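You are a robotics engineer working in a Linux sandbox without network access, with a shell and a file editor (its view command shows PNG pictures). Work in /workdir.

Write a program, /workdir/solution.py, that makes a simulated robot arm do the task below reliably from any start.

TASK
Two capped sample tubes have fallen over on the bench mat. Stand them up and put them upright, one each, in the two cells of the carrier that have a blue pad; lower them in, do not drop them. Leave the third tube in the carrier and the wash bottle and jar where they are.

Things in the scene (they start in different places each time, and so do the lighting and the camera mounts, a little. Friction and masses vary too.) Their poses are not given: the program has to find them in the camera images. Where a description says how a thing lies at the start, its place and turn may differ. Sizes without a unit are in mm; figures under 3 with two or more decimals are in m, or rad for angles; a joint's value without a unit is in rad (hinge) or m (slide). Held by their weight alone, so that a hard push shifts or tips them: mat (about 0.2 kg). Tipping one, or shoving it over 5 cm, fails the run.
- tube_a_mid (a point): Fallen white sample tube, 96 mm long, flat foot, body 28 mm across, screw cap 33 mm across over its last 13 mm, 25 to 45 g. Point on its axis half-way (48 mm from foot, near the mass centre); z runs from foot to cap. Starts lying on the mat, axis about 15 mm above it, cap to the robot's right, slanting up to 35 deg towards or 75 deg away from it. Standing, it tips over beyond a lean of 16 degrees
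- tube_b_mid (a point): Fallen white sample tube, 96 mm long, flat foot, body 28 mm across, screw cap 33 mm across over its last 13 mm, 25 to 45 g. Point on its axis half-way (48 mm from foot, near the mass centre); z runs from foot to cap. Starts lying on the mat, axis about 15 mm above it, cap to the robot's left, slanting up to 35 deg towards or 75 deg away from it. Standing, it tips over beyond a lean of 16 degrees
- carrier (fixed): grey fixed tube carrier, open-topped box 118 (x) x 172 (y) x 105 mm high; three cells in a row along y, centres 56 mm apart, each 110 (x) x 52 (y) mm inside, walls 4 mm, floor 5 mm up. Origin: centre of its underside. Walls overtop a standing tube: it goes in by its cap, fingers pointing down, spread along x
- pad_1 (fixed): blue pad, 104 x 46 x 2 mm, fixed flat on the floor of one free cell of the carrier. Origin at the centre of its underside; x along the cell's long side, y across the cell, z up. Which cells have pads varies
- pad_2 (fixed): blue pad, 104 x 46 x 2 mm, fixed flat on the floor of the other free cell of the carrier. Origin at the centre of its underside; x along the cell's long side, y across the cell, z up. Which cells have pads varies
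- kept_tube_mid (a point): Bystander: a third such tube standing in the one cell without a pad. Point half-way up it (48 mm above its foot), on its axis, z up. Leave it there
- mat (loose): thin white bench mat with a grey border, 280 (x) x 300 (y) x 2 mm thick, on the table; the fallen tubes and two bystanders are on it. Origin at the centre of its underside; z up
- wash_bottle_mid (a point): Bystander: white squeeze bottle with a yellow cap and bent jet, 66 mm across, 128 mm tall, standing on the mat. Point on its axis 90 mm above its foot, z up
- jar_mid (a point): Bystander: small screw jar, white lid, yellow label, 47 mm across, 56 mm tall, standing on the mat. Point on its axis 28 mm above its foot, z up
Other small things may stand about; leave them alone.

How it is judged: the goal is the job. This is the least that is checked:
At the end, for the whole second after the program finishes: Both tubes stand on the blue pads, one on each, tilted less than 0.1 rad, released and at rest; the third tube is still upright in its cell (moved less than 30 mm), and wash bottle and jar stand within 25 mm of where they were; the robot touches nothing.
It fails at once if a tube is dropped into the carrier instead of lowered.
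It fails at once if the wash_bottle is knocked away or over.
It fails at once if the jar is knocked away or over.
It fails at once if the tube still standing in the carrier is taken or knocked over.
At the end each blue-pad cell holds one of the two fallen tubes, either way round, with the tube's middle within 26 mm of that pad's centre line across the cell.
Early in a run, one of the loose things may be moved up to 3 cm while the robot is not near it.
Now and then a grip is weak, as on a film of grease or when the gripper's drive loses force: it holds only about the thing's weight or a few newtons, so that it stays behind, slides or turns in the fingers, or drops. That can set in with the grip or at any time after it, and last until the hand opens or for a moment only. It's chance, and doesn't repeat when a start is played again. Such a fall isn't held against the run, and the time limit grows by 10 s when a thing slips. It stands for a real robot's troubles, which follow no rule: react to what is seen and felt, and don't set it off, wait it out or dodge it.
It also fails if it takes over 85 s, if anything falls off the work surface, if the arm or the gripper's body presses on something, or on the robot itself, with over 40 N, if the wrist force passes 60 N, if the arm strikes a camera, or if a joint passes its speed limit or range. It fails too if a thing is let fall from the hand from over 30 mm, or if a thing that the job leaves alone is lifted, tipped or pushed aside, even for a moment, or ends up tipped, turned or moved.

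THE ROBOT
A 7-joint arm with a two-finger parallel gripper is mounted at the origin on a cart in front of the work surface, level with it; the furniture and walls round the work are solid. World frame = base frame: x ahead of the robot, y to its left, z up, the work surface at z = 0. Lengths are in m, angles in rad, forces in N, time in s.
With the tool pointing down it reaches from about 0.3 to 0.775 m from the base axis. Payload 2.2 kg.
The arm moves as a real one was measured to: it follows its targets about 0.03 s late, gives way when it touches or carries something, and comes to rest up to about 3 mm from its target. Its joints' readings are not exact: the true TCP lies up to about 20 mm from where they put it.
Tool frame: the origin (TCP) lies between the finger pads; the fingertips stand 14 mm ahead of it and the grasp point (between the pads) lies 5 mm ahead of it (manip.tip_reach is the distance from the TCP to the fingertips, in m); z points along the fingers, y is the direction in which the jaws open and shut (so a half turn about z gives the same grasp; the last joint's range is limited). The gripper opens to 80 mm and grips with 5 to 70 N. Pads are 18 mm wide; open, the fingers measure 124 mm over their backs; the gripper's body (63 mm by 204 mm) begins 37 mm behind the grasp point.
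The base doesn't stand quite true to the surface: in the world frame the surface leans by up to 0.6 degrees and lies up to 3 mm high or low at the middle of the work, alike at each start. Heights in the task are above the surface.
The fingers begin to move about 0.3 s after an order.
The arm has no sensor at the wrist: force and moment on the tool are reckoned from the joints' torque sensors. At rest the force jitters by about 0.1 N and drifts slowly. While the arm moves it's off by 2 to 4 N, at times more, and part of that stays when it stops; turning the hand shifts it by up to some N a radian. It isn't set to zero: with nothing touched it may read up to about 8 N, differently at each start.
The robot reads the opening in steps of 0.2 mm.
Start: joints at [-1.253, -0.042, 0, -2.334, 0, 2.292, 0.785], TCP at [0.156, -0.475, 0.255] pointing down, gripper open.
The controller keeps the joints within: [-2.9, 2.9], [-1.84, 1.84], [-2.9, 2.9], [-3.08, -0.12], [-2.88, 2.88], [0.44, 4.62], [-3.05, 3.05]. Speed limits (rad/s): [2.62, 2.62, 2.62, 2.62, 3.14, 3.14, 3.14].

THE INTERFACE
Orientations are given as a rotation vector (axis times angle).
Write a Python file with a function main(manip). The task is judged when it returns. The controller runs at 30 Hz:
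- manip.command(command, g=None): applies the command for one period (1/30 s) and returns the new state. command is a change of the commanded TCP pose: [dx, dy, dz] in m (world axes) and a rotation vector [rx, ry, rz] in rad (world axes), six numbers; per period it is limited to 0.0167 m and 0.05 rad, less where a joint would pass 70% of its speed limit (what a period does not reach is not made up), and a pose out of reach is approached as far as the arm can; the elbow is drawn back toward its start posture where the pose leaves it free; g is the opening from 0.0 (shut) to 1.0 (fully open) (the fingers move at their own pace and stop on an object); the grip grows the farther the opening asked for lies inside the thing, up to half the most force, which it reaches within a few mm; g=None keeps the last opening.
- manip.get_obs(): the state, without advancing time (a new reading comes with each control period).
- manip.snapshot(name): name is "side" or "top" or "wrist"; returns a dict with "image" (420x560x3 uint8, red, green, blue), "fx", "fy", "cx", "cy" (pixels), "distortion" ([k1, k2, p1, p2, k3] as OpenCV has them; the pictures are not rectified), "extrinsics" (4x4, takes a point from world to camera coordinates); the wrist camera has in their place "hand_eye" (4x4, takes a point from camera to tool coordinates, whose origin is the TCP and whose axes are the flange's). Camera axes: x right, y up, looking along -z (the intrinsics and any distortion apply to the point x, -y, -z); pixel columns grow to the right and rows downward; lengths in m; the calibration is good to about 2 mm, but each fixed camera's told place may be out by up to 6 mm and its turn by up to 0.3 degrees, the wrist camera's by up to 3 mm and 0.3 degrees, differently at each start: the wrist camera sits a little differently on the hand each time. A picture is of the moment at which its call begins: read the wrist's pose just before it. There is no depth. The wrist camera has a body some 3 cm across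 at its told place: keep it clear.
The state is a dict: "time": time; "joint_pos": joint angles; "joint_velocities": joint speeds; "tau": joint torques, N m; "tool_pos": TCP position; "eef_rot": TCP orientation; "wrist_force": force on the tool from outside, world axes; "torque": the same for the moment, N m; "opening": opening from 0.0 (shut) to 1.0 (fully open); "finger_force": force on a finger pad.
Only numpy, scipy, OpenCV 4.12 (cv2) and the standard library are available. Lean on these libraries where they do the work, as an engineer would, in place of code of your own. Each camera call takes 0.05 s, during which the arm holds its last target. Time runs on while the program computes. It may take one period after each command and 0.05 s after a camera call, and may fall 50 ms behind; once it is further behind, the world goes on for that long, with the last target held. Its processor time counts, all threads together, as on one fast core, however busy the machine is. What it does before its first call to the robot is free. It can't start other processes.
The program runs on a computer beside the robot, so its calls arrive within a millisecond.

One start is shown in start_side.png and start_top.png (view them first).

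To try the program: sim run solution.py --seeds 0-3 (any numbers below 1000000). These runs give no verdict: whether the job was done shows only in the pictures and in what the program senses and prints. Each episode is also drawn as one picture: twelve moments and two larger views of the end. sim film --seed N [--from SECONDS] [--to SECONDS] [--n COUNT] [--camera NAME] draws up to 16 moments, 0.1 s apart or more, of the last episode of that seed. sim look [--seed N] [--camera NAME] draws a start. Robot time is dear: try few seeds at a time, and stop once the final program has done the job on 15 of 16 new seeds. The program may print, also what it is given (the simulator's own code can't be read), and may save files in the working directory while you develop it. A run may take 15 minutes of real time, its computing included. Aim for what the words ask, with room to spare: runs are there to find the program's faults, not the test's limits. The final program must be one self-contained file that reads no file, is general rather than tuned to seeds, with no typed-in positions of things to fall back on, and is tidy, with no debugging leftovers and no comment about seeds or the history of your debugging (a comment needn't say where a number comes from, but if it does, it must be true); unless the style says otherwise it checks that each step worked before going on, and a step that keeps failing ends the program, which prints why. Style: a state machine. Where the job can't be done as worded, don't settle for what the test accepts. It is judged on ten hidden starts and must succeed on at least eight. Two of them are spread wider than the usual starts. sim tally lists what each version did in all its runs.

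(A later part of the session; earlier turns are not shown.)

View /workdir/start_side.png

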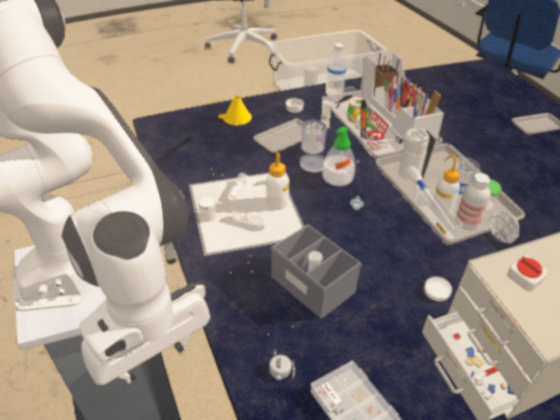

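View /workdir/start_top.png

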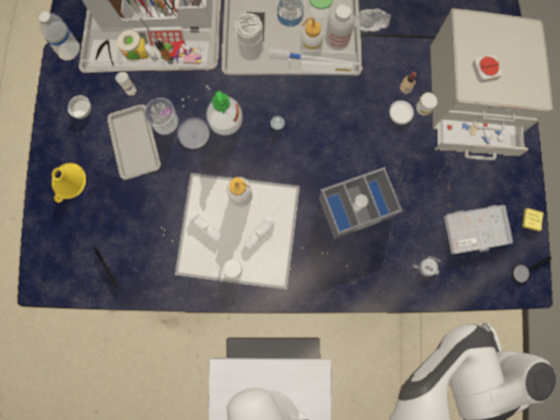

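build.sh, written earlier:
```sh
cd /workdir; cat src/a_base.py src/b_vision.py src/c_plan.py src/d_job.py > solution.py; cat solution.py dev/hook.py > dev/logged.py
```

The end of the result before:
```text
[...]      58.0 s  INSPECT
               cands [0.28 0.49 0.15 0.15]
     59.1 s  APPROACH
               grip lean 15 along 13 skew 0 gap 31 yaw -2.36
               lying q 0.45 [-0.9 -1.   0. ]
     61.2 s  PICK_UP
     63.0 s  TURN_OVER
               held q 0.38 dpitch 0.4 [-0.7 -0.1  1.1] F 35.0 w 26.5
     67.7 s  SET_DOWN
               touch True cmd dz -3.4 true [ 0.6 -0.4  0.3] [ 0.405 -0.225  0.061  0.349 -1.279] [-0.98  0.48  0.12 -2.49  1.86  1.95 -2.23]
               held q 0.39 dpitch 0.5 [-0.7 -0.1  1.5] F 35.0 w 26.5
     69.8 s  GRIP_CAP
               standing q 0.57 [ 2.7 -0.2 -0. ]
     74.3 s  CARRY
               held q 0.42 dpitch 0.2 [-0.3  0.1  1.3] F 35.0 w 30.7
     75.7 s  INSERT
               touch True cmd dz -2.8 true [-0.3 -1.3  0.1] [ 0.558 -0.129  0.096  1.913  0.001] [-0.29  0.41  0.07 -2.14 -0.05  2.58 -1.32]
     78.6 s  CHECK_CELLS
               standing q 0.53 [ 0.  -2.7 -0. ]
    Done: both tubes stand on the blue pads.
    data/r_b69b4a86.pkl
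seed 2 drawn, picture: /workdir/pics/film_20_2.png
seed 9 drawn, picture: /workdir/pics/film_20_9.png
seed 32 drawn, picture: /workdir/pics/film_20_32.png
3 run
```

```bash
cd /workdir; cp data/r_b69b4a86.pkl data/held2.pkl; python3 dev/show.py data/held2.pkl 43 61; python3 dev/trace.py data/held2.pkl 49.1 50.9 | awk 'NR%2'
```

View /workdir/pics/m.png

View /workdir/pics/film_20_32.png

```text
49.12 CARRY [ 438.  -279.1   89. ] [ 0.5 -1.2 -0.2] [-6.8  0.5 -1.2] w30.9 F31.4
49.18 CARRY [ 438.  -279.1   89.9] [ 0.5 -1.3 -0.4] [-6.7  0.5 -1.5] w30.9 F24.8
49.25 CARRY [ 438.  -279.1   92.8] [ 0.7 -1.4 -1.3] [-6.5  0.4 -2.8] w30.9 F24.5
49.32 CARRY [ 438.  -279.1   98.5] [ 1.1 -1.6 -2.4] [-6.7  0.7 -3.6] w30.9 F24.5
49.38 CARRY [ 438.  -279.1  106.4] [ 1.6 -2.  -2.4] [-7.3  0.1 -4.5] w30.9 F24.5
49.45 CARRY [ 438.  -279.1  115. ] [ 2.  -2.2 -0.8] [-6.9  0.5 -3.5] w30.9 F24.5
49.52 CARRY [ 438.  -279.1  123.7] [ 1.9 -2.1  1.3] [-7.7  0.7 -2.3] w30.9 F24.5
49.58 CARRY [ 438.  -279.1  133.4] [ 1.6 -1.8  2.1] [-6.9  0.4 -1.5] w30.9 F24.5
49.65 CARRY [ 438.  -279.1  146.7] [ 1.5 -1.7  0.5] [-7.   0.4 -4. ] w30.9 F24.5
49.72 CARRY [ 438.4 -278.6  165.4] [ 1.5 -1.9 -2.5] [-6.9  0.6 -5.7] w30.9 F24.5
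49.78 CARRY [ 441.2 -275.2  186. ] [ 1.3 -3.1 -3. ] [-7.9 -0.9 -5.5] w30.9 F24.5
49.85 CARRY [ 448.8 -265.7  202. ] [-0.2 -4.8  2. ] [-8.4 -2.7 -1.3] w30.9 F24.5
49.92 CARRY [ 461.8 -249.5  210.1] [-2.  -4.7  8.8] [-10.7  -4.6   2.1] w30.9 F24.5
49.98 CARRY [ 478.4 -229.   212.9] [-1.9 -1.2 10.5] [-9.7 -1.8  2.1] w30.9 F24.5
50.05 CARRY [ 495.9 -207.3  214.2] [0.  4.4 5.3] [-7.2  0.7 -1.2] w30.9 F24.5
50.12 CARRY [ 513.4 -185.5  215.5] [ 1.7  7.5 -1.3] [-6.4  0.9 -4.3] w30.9 F24.5
50.18 CARRY [ 530.5 -164.3  216.8] [ 2.7  6.1 -3.5] [-7.5 -0.3 -3.6] w30.9 F24.5
50.25 CARRY [ 544.7 -146.6  217.8] [ 2.5  4.  -1.8] [-6.4  0.4 -2. ] w30.9 F24.5
50.32 CARRY [ 553.9 -135.2  218.5] [2.4 4.4 0.8] [-5.7  2.  -2. ] w30.9 F24.5
50.38 CARRY [ 557.7 -130.5  218.8] [2.8 5.7 1.7] [-4.5  2.4 -1.6] w30.9 F24.5
50.45 CARRY [ 558.4 -129.6  218.8] [2.4 4.6 0.9] [-5.4  1.8 -1.8] w30.9 F24.5
50.52 CARRY [ 558.4 -129.6  218.8] [ 0.7  0.6 -0.2] [-6.8  1.1 -1.9] w30.9 F24.5
50.85 TURN_O [ 558.3 -129.7  218.8] [ 0.4 -0.8 -0.3] [-7.   1.1 -2.1] w30.9 F24.5
```

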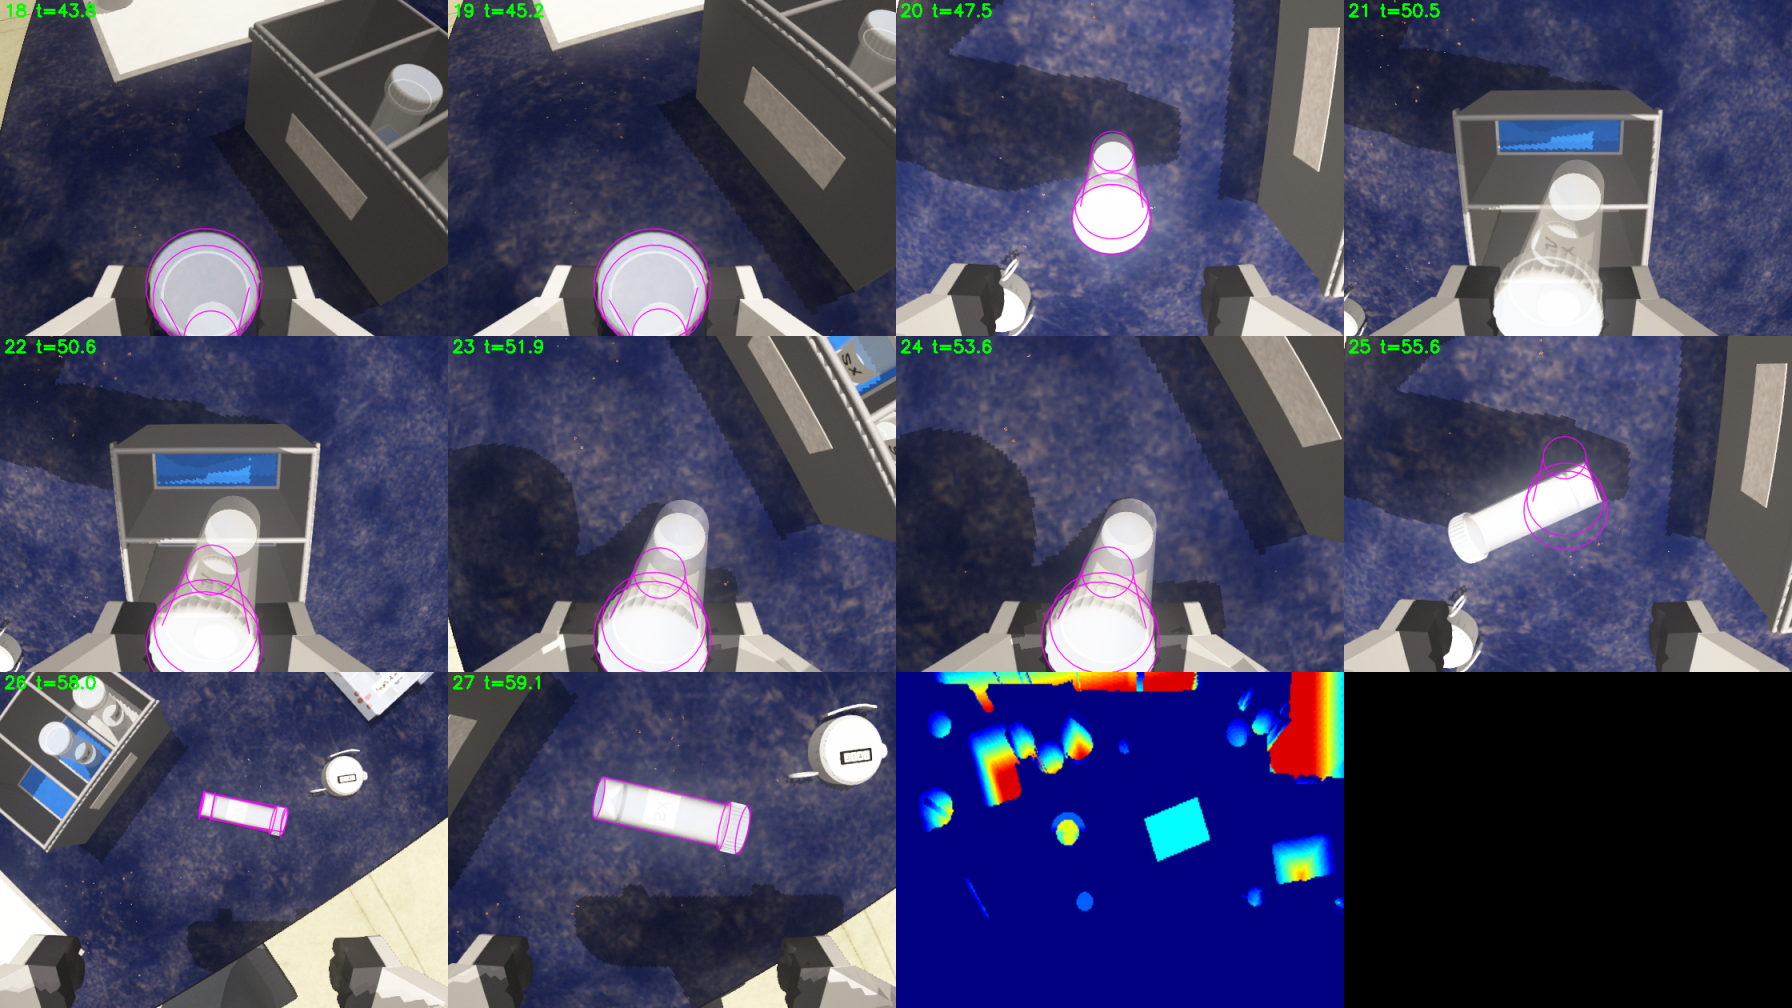

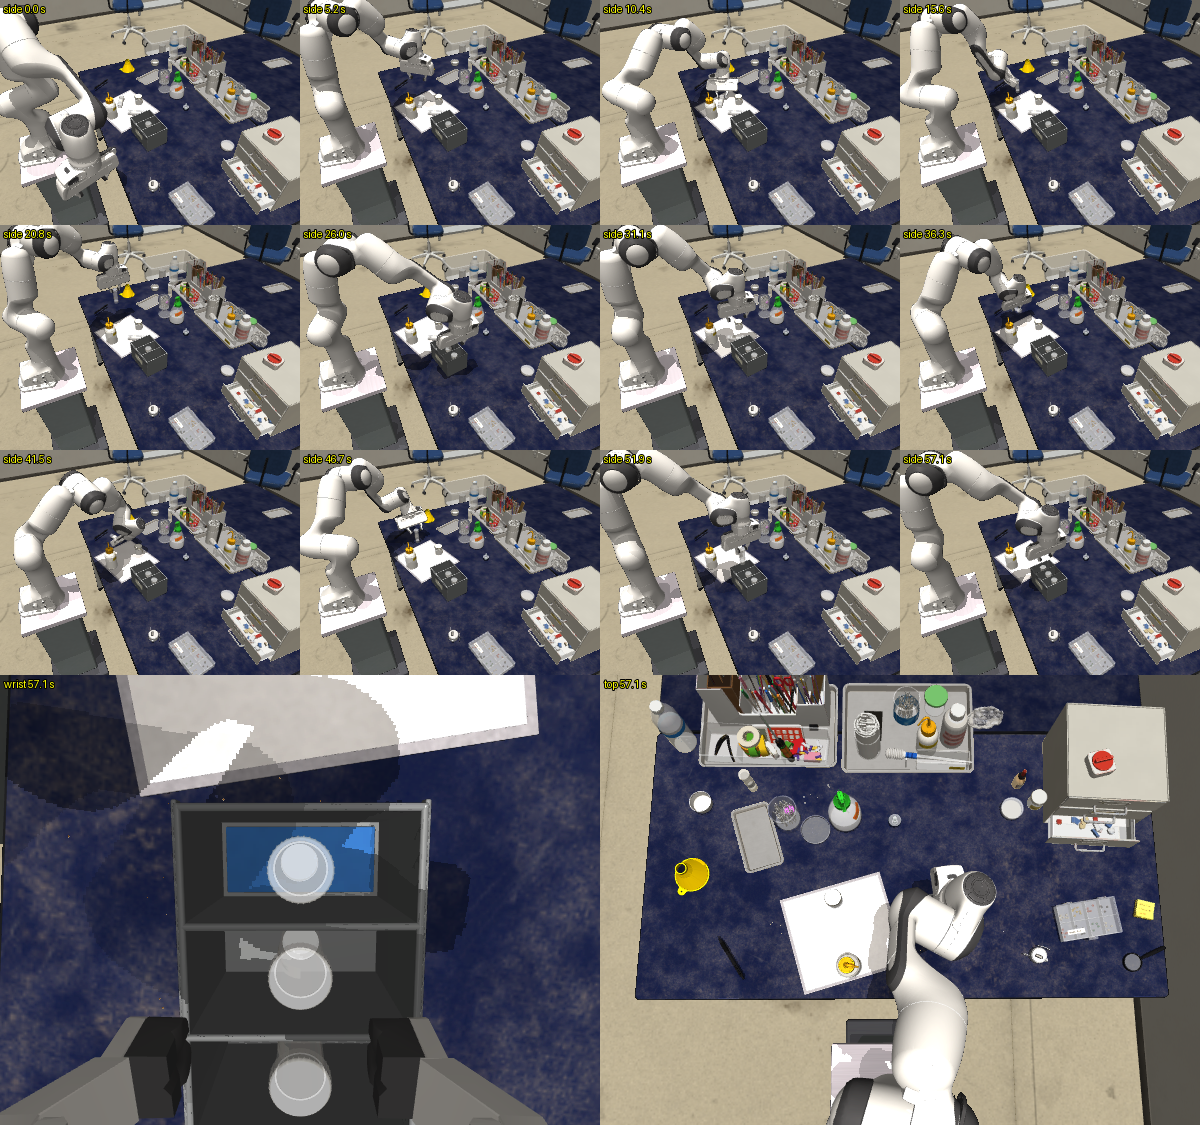

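```bash
cd /workdir; python3 dev/trace.py data/held2.pkl 48.7 49.2; sim film --seed 9 --from 48.3 --to 49.9 --n 16 --camera wrist
```

```text
48.72 GRIP_C [ 438.  -279.1   89. ] [ 0.6 -1.1 -0.1] [-6.5  0.7 -1.1] w54.7 F0.0
48.75 GRIP_C [ 438.  -279.1   89. ] [ 0.6 -1.1 -0.1] [-6.5  0.5 -1.2] w51.7 F0.0
48.78 GRIP_C [ 438.  -279.1   89. ] [ 0.6 -1.1 -0.1] [-6.5  0.5 -1.2] w48.5 F0.0
48.82 GRIP_C [ 438.  -279.1   89. ] [ 0.6 -1.2 -0.1] [-6.6  0.5 -1.1] w45.0 F0.0
48.85 GRIP_C [ 438.  -279.1   89. ] [ 0.6 -1.2 -0.1] [-6.5  0.5 -1.2] w41.8 F0.0
48.88 GRIP_C [ 438.  -279.1   89. ] [ 0.6 -1.2 -0.1] [-6.5  0.5 -1.1] w38.6 F0.0
48.92 GRIP_C [ 438.  -279.1   89. ] [ 0.6 -1.2 -0.1] [-6.6  0.4 -1.1] w35.1 F0.0
48.95 GRIP_C [ 438.  -279.1   89. ] [ 0.5 -1.2 -0.1] [-6.6  0.4 -1.4] w31.9 F5.2
48.98 GRIP_C [ 438.  -279.1   89. ] [ 0.5 -1.2 -0.2] [-6.6  0.6 -1.5] w30.9 F35.0
49.02 GRIP_C [ 438.  -279.1   89. ] [ 0.5 -1.2 -0.2] [-6.6  0.4 -1.4] w30.9 F35.0
49.05 GRIP_C [ 438.  -279.1   89. ] [ 0.5 -1.2 -0.2] [-6.6  0.5 -1.4] w30.9 F35.0
49.08 GRIP_C [ 438.  -279.1   89. ] [ 0.5 -1.2 -0.2] [-6.5  0.4 -1.3] w30.9 F35.0
49.12 CARRY [ 438.  -279.1   89. ] [ 0.5 -1.2 -0.2] [-6.8  0.5 -1.2] w30.9 F31.4
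49.15 CARRY [ 438.  -279.1   89.3] [ 0.5 -1.3 -0.2] [-6.7  0.5 -1.1] w30.9 F26.0
49.18 CARRY [ 438.  -279.1   89.9] [ 0.5 -1.3 -0.4] [-6.7  0.5 -1.5] w30.9 F24.8

picture: /workdir/pics/part_0_9.png
```

View /workdir/pics/part_0_9.png

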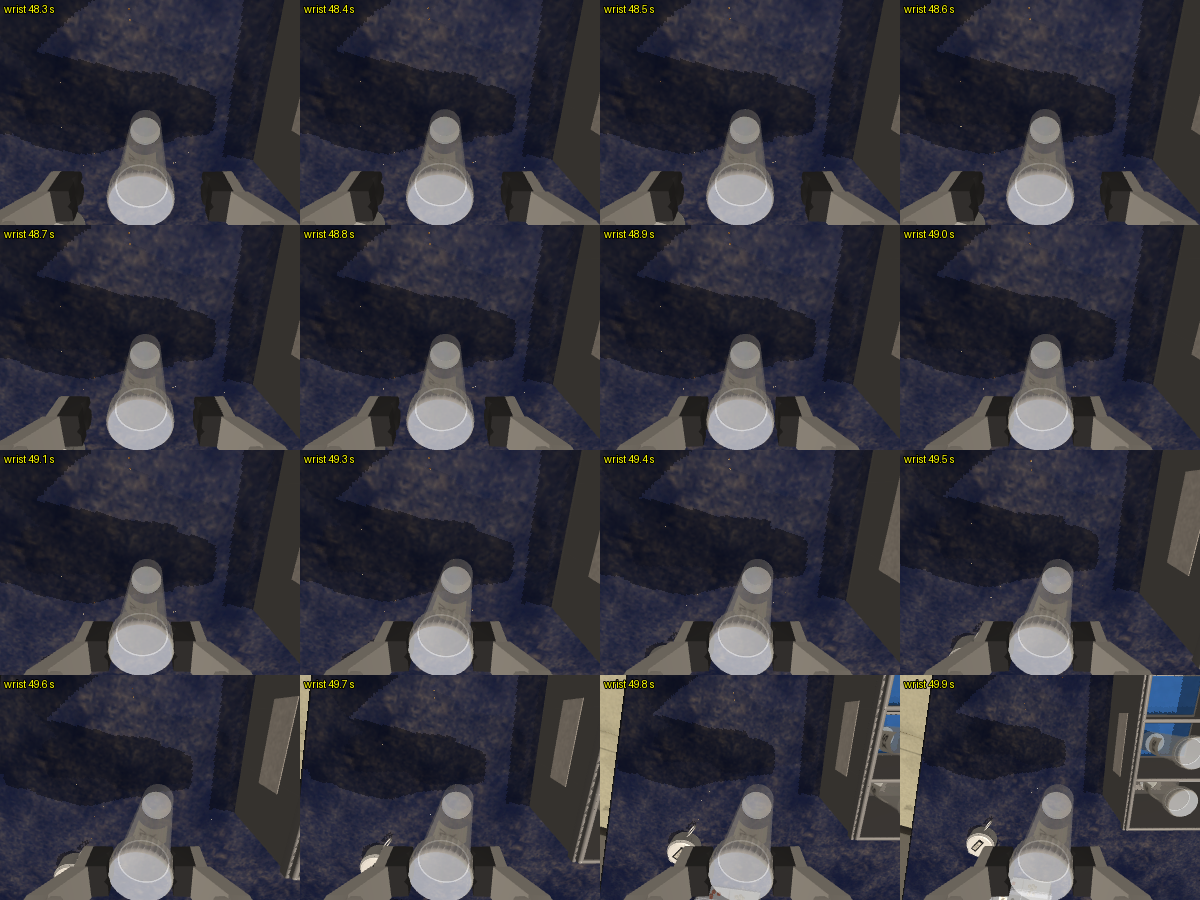

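```bash
cd /workdir; python3 - <<'E'
import sys;sys.path.insert(0,'dev');from ed import F
f=F('b_vision.py')
f.cut("def fit_held_tube","def find_lying_tubes",'''def fit_held_tube(view, pitches, rolls, alongs, asides):
    """The best-fitting tube in the fingers, in the tool frame.

    It is searched within ranges (low, high) of its upright pitch, its roll towards a finger, the
    grasp point's place along it, and the distance by which its axis misses that point.
    """
    def tubes(rows):
        pitch, roll, along, aside, y = rows.clip(low, high).T
        axes = unit(np.c_[-np.sin(pitch), roll, -np.cos(pitch)])
        gripped = np.c_[aside * np.cos(pitch), y, GRASP_AHEAD - aside * np.sin(pitch)]
        return gripped - along[:, None] * axes, axes

    def score(field, rows):
        mids, axes = tubes(rows)
        first = unit(np.cross(axes, (0, 1, 0)))
        frames = np.stack([first, np.cross(axes, first), axes], 1)
        rings = [view.edge_match(field, (mids + height * axes)[:, None] + radius * RING @ frames,
                                 np.cross(UP, RING) @ frames).mean(1)
                 for height, radius in (TOP_RIM, CONE_RIM)]
        return 0.6 * tube_score(view, field, mids, axes) + 0.2 * sum(rings)

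    low, high = np.array([pitches, rolls, alongs, asides, (-0.003, 0.003)]).T
    counts = np.ceil((high - low) / (0.08, 0.14, 0.0045, 0.0045, 0.007)).astype(int)
    starts = low + (high - low) * lattice(*[(np.arange(n) + 0.5) / n for n in counts])
    row, quality = climb(view, score, starts, (0.06, 0.08, 0.003, 0.003, 0.002), (4, 3, 2, 1.5, 1))
    mids, axes = tubes(row[None])
    return Tube(mids[0], axes[0], quality)


def find_slip(view, held, on_cap):
    """The tube's new pose in the tool frame if it has clearly turned or slid, else None."""
    offset, both = GRASP_AHEAD * UP - held.mid, np.array([-1, 1])
    along, aside = offset @ held.axis, offset @ np.cross(held.axis, (0, 1, 0))
    rolls = (0.18 if on_cap else 0.03) * both  # the pads do not hold the short cap quite square
    kept = fit_held_tube(view, held.upright_pitch + 0.09 * both, rolls, along + 0.005 * both,
                         aside + 0.005 * both)
    if kept.quality > SURE_FIT:
        return None
    alongs = (0.032, 0.05) if on_cap else (-0.003, 0.028)
    free = fit_held_tube(view, (-1.7, 1.7), rolls, alongs, 0.006 * both)
    return free if free.quality > max(kept.quality + 0.08, FAINT_FIT) else None


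''')
f.r("def tube_edges():","TOP_RIM, CONE_RIM = (0.0475, 0.0155), (-0.0325, 0.0124)  # height from the middle, radius\n\n\ndef tube_edges():").r("((0.0475, 0.0155), (0.035","(TOP_RIM, (0.035").r("(-0.0325, 0.0124, angle","(*CONE_RIM, angle")
f.r('''    def score(field, rows):
        sides = tube_score(view, field, rows, np.tile(UP, (len(rows), 1)))
        return 0.7 * sides + 0.3 * circle_score(view, field, rows + TUBE_HALF * UP, 0.0155)

    round_tops = circle_score(view, view.edge_field(1.5), mids + TUBE_HALF * UP, 0.0155)
    mid, quality = climb(view, score, mids[np.argsort(-round_tops)[:300]], (0.002, 0.002, 0))''','''    def round_top(field, rows):
        return circle_score(view, field, rows + TOP_RIM[0] * UP, TOP_RIM[1])

    def score(field, rows):
        sides = tube_score(view, field, rows, np.tile(UP, (len(rows), 1)))
        return 0.7 * sides + 0.3 * round_top(field, rows)

    likely = np.argsort(-round_top(view.edge_field(1.5), mids))[:300]
    mid, quality = climb(view, score, mids[likely], (0.002, 0.002, 0))''')
f.r("((0.024, 0.005),","((0.03, 0.005),")
f.r("    def register(",'''    def doubt_mat(self):
        """Allows for the mat having been moved."""
        self.covariance[self.MAT, self.MAT] += np.diag([0.02, 0.02, 0.05]) ** 2

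    def register(''').w()
F('a_base.py').r("FAINT_FIT, CLEAR_FIT = 0.2, 0.3 ","FAINT_FIT, CLEAR_FIT, SURE_FIT = 0.2, 0.3, 0.38 ").r("0.064, 0.048","0.064, 0.052").w()
f=F('c_plan.py')
f.r("sunk[..., 2] - 0.02","sunk[..., 2] - 0.03")
f.cut("        # Rising out of a tight","\n    def can_stand",'''        leg_gaps = np.array([gaps[a:b + 1].min(0) for a, b in pairwise(paths.arrivals)])
        # Rising out of a tight place may be tight itself.
        leg_gaps[0] = np.where(leg_gaps[0] >= gaps[0].clip(0, LEAST_GAP / 3),
                               leg_gaps[0].clip(LEAST_GAP), -1)
        cost = paths.times[-1] + paths.strain + crowding(leg_gaps).sum(0)
        best = cost.argmin()
        if np.isinf(cost[best]):
            return None
        speeds = np.interp(leg_gaps[:, best], (2 * LEAST_GAP, GOOD_GAP), (CLOSE_SPEED, SPEED))
        return [leg[best] for leg in legs], list(speeds)
''').r("Waypoints from the end of the lead-in, over the obstacles, to the best goal; or None.","Waypoints and speeds from the lead-in's end to the best of the goals, or None.").w()
F('a_base.py').r("import product","import pairwise, product").w()
f=F('d_job.py')
f.r('''        lead, self.exit = self.exit, []
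        arm.move(lead + route, [CLOSE_SPEED] * len(lead) + [SPEED] * len(route), 25, worth_stopping)''','''        lead, self.exit = self.exit, []
        waypoints, speeds = route
        arm.move(lead + waypoints, [CLOSE_SPEED] * len(lead) + speeds, 25, worth_stopping)''')
f.r("np.arange(-5, path.times[-1, 0] / PERIOD + 6)","np.arange(-6, path.times[-1, 0] / PERIOD + 8)").r('''        window = np.hanning(13)[1:-1]
        hands = convolve1d(hands, window / window.sum(), mode="nearest")''','''        hands = uniform_filter1d(hands, 13, mode="nearest")  # one period of the arm's own sway''').r("while clock < ticks[-2]:","while clock < ticks[-2] - PERIOD / 2:")
f.r("self.held, self.arm.opening)","self.held, self.arm.on_cap)").r('''    @property
    def firm(''','''    @property
    def on_cap(self):
        return self.opening > 2 * BODY_RADIUS + 0.001

    @property
    def firm(''')
f.r('''        if not self.arm.grip():
            self.arm.release(CAP_OPENING)''','''        if not (self.arm.grip() and self.arm.on_cap):
            self.arm.release(CAP_OPENING)''')
f.r("standing.quality > CLEAR_FIT","standing.quality > SURE_FIT").r('''        if self.tube.quality < FAINT_FIT:
            self.lost_at''','''        if self.tube.quality < CLEAR_FIT:
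            self.lost_at''').r("mids).quality > FAINT_FIT","mids).quality > CLEAR_FIT")
f.r('''            view, _ = self.arm.look(Calibration.MAT)
            if place is mat:
''','''            view, recognised = self.arm.look(Calibration.MAT)
            if place is mat:
                if not recognised:
                    self.scene.doubt_mat()
                    view, _ = self.arm.look(Calibration.MAT)
''')
f.cut("                self.tube, *self.others = tubes\n","                return State.GRIP_CAP if",'''                self.tube, *self.others = tubes + [t for t in self.others if not view.sees(t.mid)]
''')
f.r("                self.setbacks.clear()\n","                self.setbacks.clear()\n                self.lost_at = [tube.mid * [1, 1, 0] for tube in self.others\n                                if not inside(tube.mid, self.scene.mat, MAT_HALF)]\n")
f.w()
F('a_base.py').r("import convolve1d","import uniform_filter1d").w()
s=open('dev/hook.py').read()
s=s.replace("_td=Arm","""_lt=Job.loose_tubes
def lt(s,*a):
    r=_lt(s,*a); print('           seen',*[(x[:2]*1e3).round() for x in [s.scene.mat,s.obstacles.bottle,s.obstacles.jar]+[t.mid for t in r]]); return r
Job.loose_tubes=lt
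_td=Arm""",1).replace(",hand,s.joints.round(2))",",hand)")
open('dev/hook.py','w').write(s)
s=open('dev/t9.py').read().replace("o['opening']*.08)","o['opening']*.08>.029)").replace("(27,-73,.04,.003)]:","(27,-73,.04,.003),(-22,0,.041,0),(-23,0,.041,0),(-18,-53,.04,.003)]:\n    if i<0: i=-i;R=pickle.load(open('data/held2.pkl','rb'))")
open('dev/t9.py','w').write(s)
E
sh dev/build.sh; python3 dev/t9.py
cat > dev/t10.py <<'E'
import pickle,glob
exec(open('solution.py').read())
for f in sorted(glob.glob('data/p1_*')):
    D,L=pickle.load(open(f,'rb'));top=View(D[0][3]);cal=Calibration(find_mat(top),find_carrier(top))
    v,ok=cal.register(D[5][3],D[5][2]['joint_pos'],[cal.CARRIER])
    fl=lattice(np.linspace(-0.04, 0.04, 65), np.linspace(-0.011, 0.011, 19), [0])
    print(ok,find_padded_cells(v,cal.carrier),['%.2f'%fit_standing_tube(v,apply(flat_frame(cal.carrier),fl+(0,c*.056,.055))).quality for c in CELLS],end=' ')
    v,ok=cal.register(D[2][3],D[2][2]['joint_pos'],[cal.MAT])
    print(ok,['%.2f'%t.quality for t in find_lying_tubes(v,cal.mat,cal.mat,.2,4)])
E
python3 dev/t10.py;  timeout 400 python3 dev/synth.py 0 140 | grep -v 'ok$'
```

```text
7 0: q0.27 p-61 a18 q0.36 p-56 a19 SLIP 0.09s | 7 15: q0.10 p-42 a18 q0.36 p-56 a19 SLIP 0.08s | 7 -15: q0.21 p-66 a18 q0.36 p-56 a19 SLIP 0.08s | 7 35: q0.08 p-17 a13 q0.36 p-56 a19 SLIP 0.08s | 
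8 0: q0.26 p-61 a18 q0.35 p-56 a20 SLIP 0.07s | 8 15: q0.14 p-46 a8 q0.35 p-56 a20 SLIP 0.08s | 8 -15: q0.21 p-66 a18 q0.35 p-56 a20 SLIP 0.16s | 8 35: q0.07 p-18 a13 q0.35 p-56 a20 SLIP 0.08s | 
9 0: q0.28 p-61 a18 q0.35 p-57 a20 - 0.08s | 9 15: q0.13 p-46 a15 q0.35 p-57 a20 SLIP 0.08s | 9 -15: q0.22 p-66 a18 q0.35 p-57 a20 SLIP 0.08s | 9 35: q0.09 p-16 a8 q0.35 p-57 a20 SLIP 0.08s | 
12 0: q0.44 p-1 a42 - 0.04s | 12 15: q0.22 p10 a45 q0.44 p-0 a43 SLIP 0.14s | 12 -15: q0.31 p-10 a41 q0.44 p-0 a43 SLIP 0.11s | 12 35: q0.17 p30 a41 q0.44 p-0 a43 SLIP 0.11s | 
15 0: q0.42 p-5 a43 - 0.04s | 15 15: q0.20 p13 a43 q0.42 p-6 a46 SLIP 0.11s | 15 -15: q0.43 p-10 a46 - 0.04s | 15 35: q0.16 p32 a41 q0.42 p-6 a46 SLIP 0.09s | 
18 0: q0.44 p-5 a43 - 0.04s | 18 15: q0.22 p13 a45 q0.45 p-8 a45 SLIP 0.11s | 18 -15: q0.48 p-10 a42 - 0.04s | 18 35: q0.19 p30 a38 q0.45 p-8 a45 SLIP 0.10s | 
26 0: q0.17 p-76 a40 q0.28 p-45 a45 SLIP 0.11s | 26 15: q0.17 p-60 a40 q0.28 p-45 a45 SLIP 0.11s | 26 -15: q0.15 p-83 a39 q0.28 p-45 a45 SLIP 0.11s | 26 35: q0.23 p-43 a42 q0.28 p-45 a45 - 0.11s | 
27 0: q0.26 p-76 a39 q0.33 p-43 a46 - 0.11s | 27 15: q0.23 p-62 a40 q0.33 p-43 a46 SLIP 0.11s | 27 -15: q0.20 p-83 a38 q0.33 p-43 a46 SLIP 0.10s | 27 35: q0.29 p-41 a42 q0.33 p-43 a46 - 0.11s | 
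22 0: q0.40 p1 a44 - 0.04s | 22 15: q0.16 p10 a40 q0.40 p2 a44 SLIP 0.10s | 22 -15: q0.33 p-18 a46 q0.40 p2 a44 - 0.10s | 22 35: q0.15 p34 a39 q0.40 p2 a44 SLIP 0.10s | 
23 0: q0.47 p-1 a43 - 0.03s | 23 15: q0.17 p19 a46 q0.43 p0 a44 SLIP 0.09s | 23 -15: q0.29 p-10 a43 q0.43 p0 a44 SLIP 0.09s | 23 35: q0.13 p34 a44 q0.43 p0 a44 SLIP 0.09s | 
18 0: q0.31 p-52 a36 q0.39 p-43 a42 - 0.10s | 18 15: q0.27 p-35 a45 q0.39 p-43 a42 SLIP 0.09s | 18 -15: q0.25 p-63 a36 q0.39 p-43 a42 SLIP 0.09s | 18 35: q0.21 p-23 a41 q0.39 p-43 a42 SLIP 0.09s | 
True [0, 1] ['0.45', '0.30', '0.14'] True ['0.31', '0.27', '0.16', '0.15']
True [0, 1] ['0.54', '0.27', '0.23'] True ['0.33', '0.26', '0.16', '0.11']
True [-1, 1] ['0.18', '0.52', '0.29'] True ['0.35', '0.33', '0.17', '0.12']
True [0, 1] ['0.51', '0.23', '0.23'] True ['0.35', '0.30', '0.24', '0.13']
True [-1, 1] ['0.26', '0.56', '0.20'] True ['0.35', '0.15', '0.13', '0.12']
True [0, 1] ['0.58', '0.14', '0.20'] True ['0.41', '0.25', '0.14', '0.12']
True [-1, 0] ['0.26', '0.18', '0.55'] True ['0.32', '0.31', '0.12', '0.10']
True [-1, 0] ['0.25', '0.17', '0.58'] True ['0.31', '0.30', '0.12', '0.09']
0 28.8 5 (-15 40 sk0 gap23) Stopped: GRIP_CAP keeps failing: no firm grip on the cap.
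1 39.4 6 (22 7 sk40 gap23) (25 13 sk0 gap39) Stopped: GRIP_CAP keeps failing: no firm grip on the cap.
2 37.3 6 (22 7 sk40 gap24) (32 13 sk0 gap49) Stopped: GRIP_CAP keeps failing: no firm grip on the cap.
3 39.6 6 (22 7 sk40 gap24) (15 40 sk0 gap45) Stopped: GRIP_CAP keeps failing: no firm grip on the cap.
4 31.0 5 (-35 40 sk0 gap43) Stopped: GRIP_CAP keeps failing: no firm grip on the cap.
7 29.0 5 (8 13 sk0 gap36) Stopped: GRIP_CAP keeps failing: no firm grip on the cap.
8 28.1 5 (35 40 sk0 gap68) Stopped: GRIP_CAP keeps failing: no firm grip on the cap.
9 39.7 6 (-0 -7 sk34 gap16) (-25 40 sk0 gap37) Stopped: GRIP_CAP keeps failing: no firm grip on the cap.
10 28.1 5 (-35 40 sk0 gap36) Stopped: GRIP_CAP keeps failing: no firm grip on the cap.
11 35.3 6 (22 7 sk34 gap33) (25 13 sk0 gap36) Stopped: GRIP_CAP keeps failing: no firm grip on the cap.
12 27.9 5 (-45 40 sk0 gap61) Stopped: GRIP_CAP keeps failing: no firm grip on the cap.
13 28.9 5 (-45 40 sk0 gap14) Stopped: GRIP_CAP keeps failing: no firm grip on the cap.
14 28.1 5 (35 40 sk0 gap59) Stopped: GRIP_CAP keeps failing: no firm grip on the cap.
16 29.8 5 (-15 40 sk0 gap20) Stopped: GRIP_CAP keeps failing: no firm grip on the cap.
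17 28.5 5 (-45 40 sk0 gap20) Stopped: GRIP_CAP keeps failing: no firm grip on the cap.
18 39.0 6 (-22 7 sk40 gap14) (15 13 sk0 gap36) Stopped: GRIP_CAP keeps failing: no firm grip on the cap.
19 37.8 6 (-22 7 sk34 gap12) (-32 13 sk0 gap63) Stopped: GRIP_CAP keeps failing: no firm grip on the cap.
21 27.7 5 (25 40 sk0 gap32) Stopped: GRIP_CAP keeps failing: no firm grip on the cap.
22 41.2 6 (-0 7 sk34 gap16) (15 13 sk0 gap28) Stopped: GRIP_CAP keeps failing: no firm grip on the cap.
24 27.8 5 (35 40 sk0 gap64) Stopped: GRIP_CAP keeps failing: no firm grip on the cap.
25 28.2 5 (32 13 sk0 gap33) Stopped: GRIP_CAP keeps failing: no firm grip on the cap.
26 29.4 5 (-45 40 sk0 gap11) Stopped: GRIP_CAP keeps failing: no firm grip on the cap.
27 30.4 5 (35 40 sk0 gap36) Stopped: GRIP_CAP keeps failing: no firm grip on the cap.
28 29.0 5 (-45 40 sk0 gap62) Stopped: GRIP_CAP keeps failing: no firm grip on the cap.
29 28.5 5 (35 40 sk0 gap20) Stopped: GRIP_CAP keeps failing: no firm grip on the cap.
31 37.7 6 (-22 7 sk40 gap20) (-32 13 sk0 gap43) Stopped: GRIP_CAP keeps failing: no firm grip on the cap.
32 27.6 5 (35 40 sk0 gap30) Stopped: GRIP_CAP keeps failing: no firm grip on the cap.
34 28.2 5 (25 40 sk0 gap48) Stopped: GRIP_CAP keeps failing: no firm grip on the cap.
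35 39.1 6 (22 7 sk40 gap35) (35 40 sk0 gap43) Stopped: GRIP_CAP keeps failing: no firm grip on the cap.
36 30.3 5 (-45 40 sk0 gap20) Stopped: GRIP_CAP keeps failing: no firm grip on the cap.
37 29.9 5 (-45 40 sk0 gap20) Stopped: GRIP_CAP keeps failing: no firm grip on the cap.
38 31.3 5 (-45 40 sk0 gap24) Stopped: GRIP_CAP keeps failing: no firm grip on the cap.
40 28.2 5 (25 13 sk0 gap48) Stopped: GRIP_CAP keeps failing: no firm grip on the cap.
41 37.9 6 (22 7 sk40 gap21) (32 13 sk0 gap92) Stopped: GRIP_CAP keeps failing: no firm grip on the cap.
42 38.3 6 (0 -7 sk34 gap25) (15 40 sk0 gap23) Stopped: GRIP_CAP keeps failing: no firm grip on the cap.
43 40.4 6 (-22 7 sk40 gap8) (15 13 sk0 gap34) Stopped: GRIP_CAP keeps failing: no firm grip on the cap.
44 28.4 5 (-35 40 sk0 gap53) Stopped: GRIP_CAP keeps failing: no firm grip on the cap.
46 37.3 6 (-0 -7 sk34 gap37) (-25 40 sk0 gap33) Stopped: GRIP_CAP keeps failing: no firm grip on the cap.
47 30.2 5 (35 40 sk0 gap32) Stopped: GRIP_CAP keeps failing: no firm grip on the cap.
48 30.4 5 (-45 40 sk0 gap17) Stopped: GRIP_CAP keeps failing: no firm grip on the cap.
49 28.6 5 (-45 40 sk0 gap22) Stopped: GRIP_CAP keeps failing: no firm grip on the cap.
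50 28.1 5 (35 40 sk0 gap48) Stopped: GRIP_CAP keeps failing: no firm grip on the cap.
51 28.2 5 (25 40 sk0 gap40) Stopped: GRIP_CAP keeps failing: no firm grip on the cap.
53 36.7 6 (-22 7 sk40 gap24) (-32 13 sk0 gap39) Stopped: GRIP_CAP keeps failing: no firm grip on the cap.
54 29.1 5 (25 40 sk0 gap24) Stopped: GRIP_CAP keeps failing: no firm grip on the cap.
55 28.5 5 (35 40 sk0 gap43) Stopped: GRIP_CAP keeps failing: no firm grip on the cap.
56 29.7 5 (15 40 sk0 gap28) Stopped: GRIP_CAP keeps failing: no firm grip on the cap.
57 28.8 5 (-25 40 sk0 gap24) Stopped: GRIP_CAP keeps failing: no firm grip on the cap.
59 28.6 5 (-35 40 sk0 gap22) Stopped: GRIP_CAP keeps failing: no firm grip on the cap.
60 29.0 5 (35 40 sk0 gap69) Stopped: GRIP_CAP keeps failing: no firm grip on the cap.
61 41.2 6 (-22 7 sk40 gap28) (8 13 sk0 gap54) Stopped: GRIP_CAP keeps failing: no firm grip on the cap.
62 37.4 6 (22 7 sk40 gap28) (15 13 sk0 gap36) Stopped: GRIP_CAP keeps failing: no firm grip on the cap.
65 29.2 5 (35 40 sk0 gap52) Stopped: GRIP_CAP keeps failing: no firm grip on the cap.
66 36.3 6 (22 7 sk34 gap24) (25 13 sk0 gap43) Stopped: GRIP_CAP keeps failing: no firm grip on the cap.
67 27.1 5 (35 40 sk0 gap48) Stopped: GRIP_CAP keeps failing: no firm grip on the cap.
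69 35.4 6 (22 7 sk40 gap17) (35 40 sk0 gap44) Stopped: GRIP_CAP keeps failing: no firm grip on the cap.
71 36.8 6 (0 -7 sk20 gap24) (25 13 sk0 gap65) Stopped: GRIP_CAP keeps failing: no firm grip on the cap.
72 28.4 5 (32 13 sk0 gap36) Stopped: GRIP_CAP keeps failing: no firm grip on the cap.
73 28.0 5 (35 40 sk0 gap55) Stopped: GRIP_CAP keeps failing: no firm grip on the cap.
75 36.1 6 (22 7 sk40 gap34) (25 13 sk0 gap33) Stopped: GRIP_CAP keeps failing: no firm grip on the cap.
77 37.2 6 (22 7 sk40 gap30) (15 13 sk0 gap47) Stopped: GRIP_CAP keeps failing: no firm grip on the cap.
78 29.9 5 (15 40 sk0 gap36) Stopped: GRIP_CAP keeps failing: no firm grip on the cap.
79 28.9 5 (35 40 sk0 gap45) Stopped: GRIP_CAP keeps failing: no firm grip on the cap.
80 28.7 5 (25 40 sk0 gap34) Stopped: GRIP_CAP keeps failing: no firm grip on the cap.
81 38.0 6 (22 7 sk40 gap24) (15 13 sk0 gap56) Stopped: GRIP_CAP keeps failing: no firm grip on the cap.
84 28.3 5 (-45 40 sk0 gap34) Stopped: GRIP_CAP keeps failing: no firm grip on the cap.
85 37.6 6 (0 -7 sk34 gap28) (32 13 sk0 gap55) Stopped: GRIP_CAP keeps failing: no firm grip on the cap.
88 27.7 5 (32 13 sk0 gap45) Stopped: GRIP_CAP keeps failing: no firm grip on the cap.
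89 27.5 5 (35 40 sk0 gap60) Stopped: GRIP_CAP keeps failing: no firm grip on the cap.
91 29.4 5 (15 13 sk0 gap21) Stopped: GRIP_CAP keeps failing: no firm grip on the cap.
92 30.4 5 (15 13 sk0 gap24) Stopped: GRIP_CAP keeps failing: no firm grip on the cap.
95 36.9 6 (-22 7 sk40 gap26) (-35 40 sk0 gap54) Stopped: GRIP_CAP keeps failing: no firm grip on the cap.
96 29.9 5 (-15 40 sk0 gap42) Stopped: GRIP_CAP keeps failing: no firm grip on the cap.
97 28.1 5 (35 40 sk0 gap46) Stopped: GRIP_CAP keeps failing: no firm grip on the cap.
99 28.9 5 (35 40 sk0 gap76) Stopped: GRIP_CAP keeps failing: no firm grip on the cap.
100 37.4 6 (-22 7 sk40 gap21) (-15 40 sk0 gap33) Stopped: GRIP_CAP keeps failing: no firm grip on the cap.
101 36.6 6 (22 7 sk40 gap24) (32 13 sk0 gap51) Stopped: GRIP_CAP keeps failing: no firm grip on the cap.
102 28.7 5 (35 40 sk0 gap40) Stopped: GRIP_CAP keeps failing: no firm grip on the cap.
103 39.4 6 (-22 7 sk40 gap21) (-32 13 sk0 gap79) Stopped: GRIP_CAP keeps failing: no firm grip on the cap.
104 43.1 6 (-22 7 sk40 gap37) (8 13 sk0 gap78) Stopped: GRIP_CAP keeps failing: no firm grip on the cap.
105 27.8 5 (35 40 sk0 gap34) Stopped: GRIP_CAP keeps failing: no firm grip on the cap.
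106 28.2 5 (-45 40 sk0 gap34) Stopped: GRIP_CAP keeps failing: no firm grip on the cap.
108 27.8 5 (25 40 sk0 gap36) Stopped: GRIP_CAP keeps failing: no firm grip on the cap.
109 41.3 6 (-22 7 sk40 gap16) (8 13 sk0 gap72) Stopped: GRIP_CAP keeps failing: no firm grip on the cap.
110 28.0 5 (35 40 sk0 gap40) Stopped: GRIP_CAP keeps failing: no firm grip on the cap.
113 29.6 5 (15 13 sk0 gap36) Stopped: GRIP_CAP keeps failing: no firm grip on the cap.
115 38.0 6 (-22 7 sk40 gap28) (-32 13 sk0 gap61) Stopped: GRIP_CAP keeps failing: no firm grip on the cap.
118 36.9 6 (22 7 sk40 gap28) (15 40 sk0 gap56) Stopped: GRIP_CAP keeps failing: no firm grip on the cap.
119 40.6 6 (-22 7 sk34 gap36) (15 13 sk0 gap34) Stopped: GRIP_CAP keeps failing: no firm grip on the cap.
120 51.2 7 (-0 -7 sk34 gap31) (8 13 sk0 gap45) (15 13 sk0 gap43) Stopped: GRIP_CAP keeps failing: no firm grip on the cap.
122 38.4 6 (-22 7 sk40 gap20) (-32 13 sk0 gap52) Stopped: GRIP_CAP keeps failing: no firm grip on the cap.
124 27.3 5 (35 40 sk0 gap72) Stopped: GRIP_CAP keeps failing: no firm grip on the cap.
125 29.3 5 (25 13 sk0 gap54) Stopped: GRIP_CAP keeps failing: no firm grip on the cap.
126 28.2 5 (35 40 sk0 gap67) Stopped: GRIP_CAP keeps failing: no firm grip on the cap.
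127 29.9 5 (35 40 sk0 gap14) Stopped: GRIP_CAP keeps failing: no firm grip on the cap.
128 28.6 5 (-45 40 sk0 gap95) Stopped: GRIP_CAP keeps failing: no firm grip on the cap.
129 37.7 6 (22 7 sk40 gap24) (8 13 sk0 gap80) Stopped: GRIP_CAP keeps failing: no firm grip on the cap.
130 27.9 5 (-15 40 sk0 gap36) Stopped: GRIP_CAP keeps failing: no firm grip on the cap.
131 29.2 5 (-15 40 sk0 gap40) Stopped: GRIP_CAP keeps failing: no firm grip on the cap.
134 28.2 5 (-15 40 sk0 gap24) Stopped: GRIP_CAP keeps failing: no firm grip on the cap.
135 27.9 5 (35 40 sk0 gap25) Stopped: GRIP_CAP keeps failing: no firm grip on the cap.
136 28.0 5 (35 40 sk0 gap68) Stopped: GRIP_CAP keeps failing: no firm grip on the cap.
137 35.3 6 (22 7 sk34 gap24) (25 40 sk0 gap34) Stopped: GRIP_CAP keeps failing: no firm grip on the cap.
138 28.5 5 (35 40 sk0 gap28) Stopped: GRIP_CAP keeps failing: no firm grip on the cap.
139 29.5 5 (25 40 sk0 gap48) Stopped: GRIP_CAP keeps failing: no firm grip on the cap.
Traceback (most recent call last):
  File "/workdir/dev/synth.py", line 79, in <module>
    print('ok',sum('Done' in r[4] for r in rs),len(rs),np.percentile([r[1] for r in rs if 'Done' in r[4]],[10,50,90,100]))
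                                                       ~~~~~~~~~~~~~^^^^^^^^^^^^^^^^^^^^^^^^^^^^^^^^^^^^^^^^^^^^^^^^^^^^^
IndexError: index -1 is out of bounds for axis 0 with size 0
```

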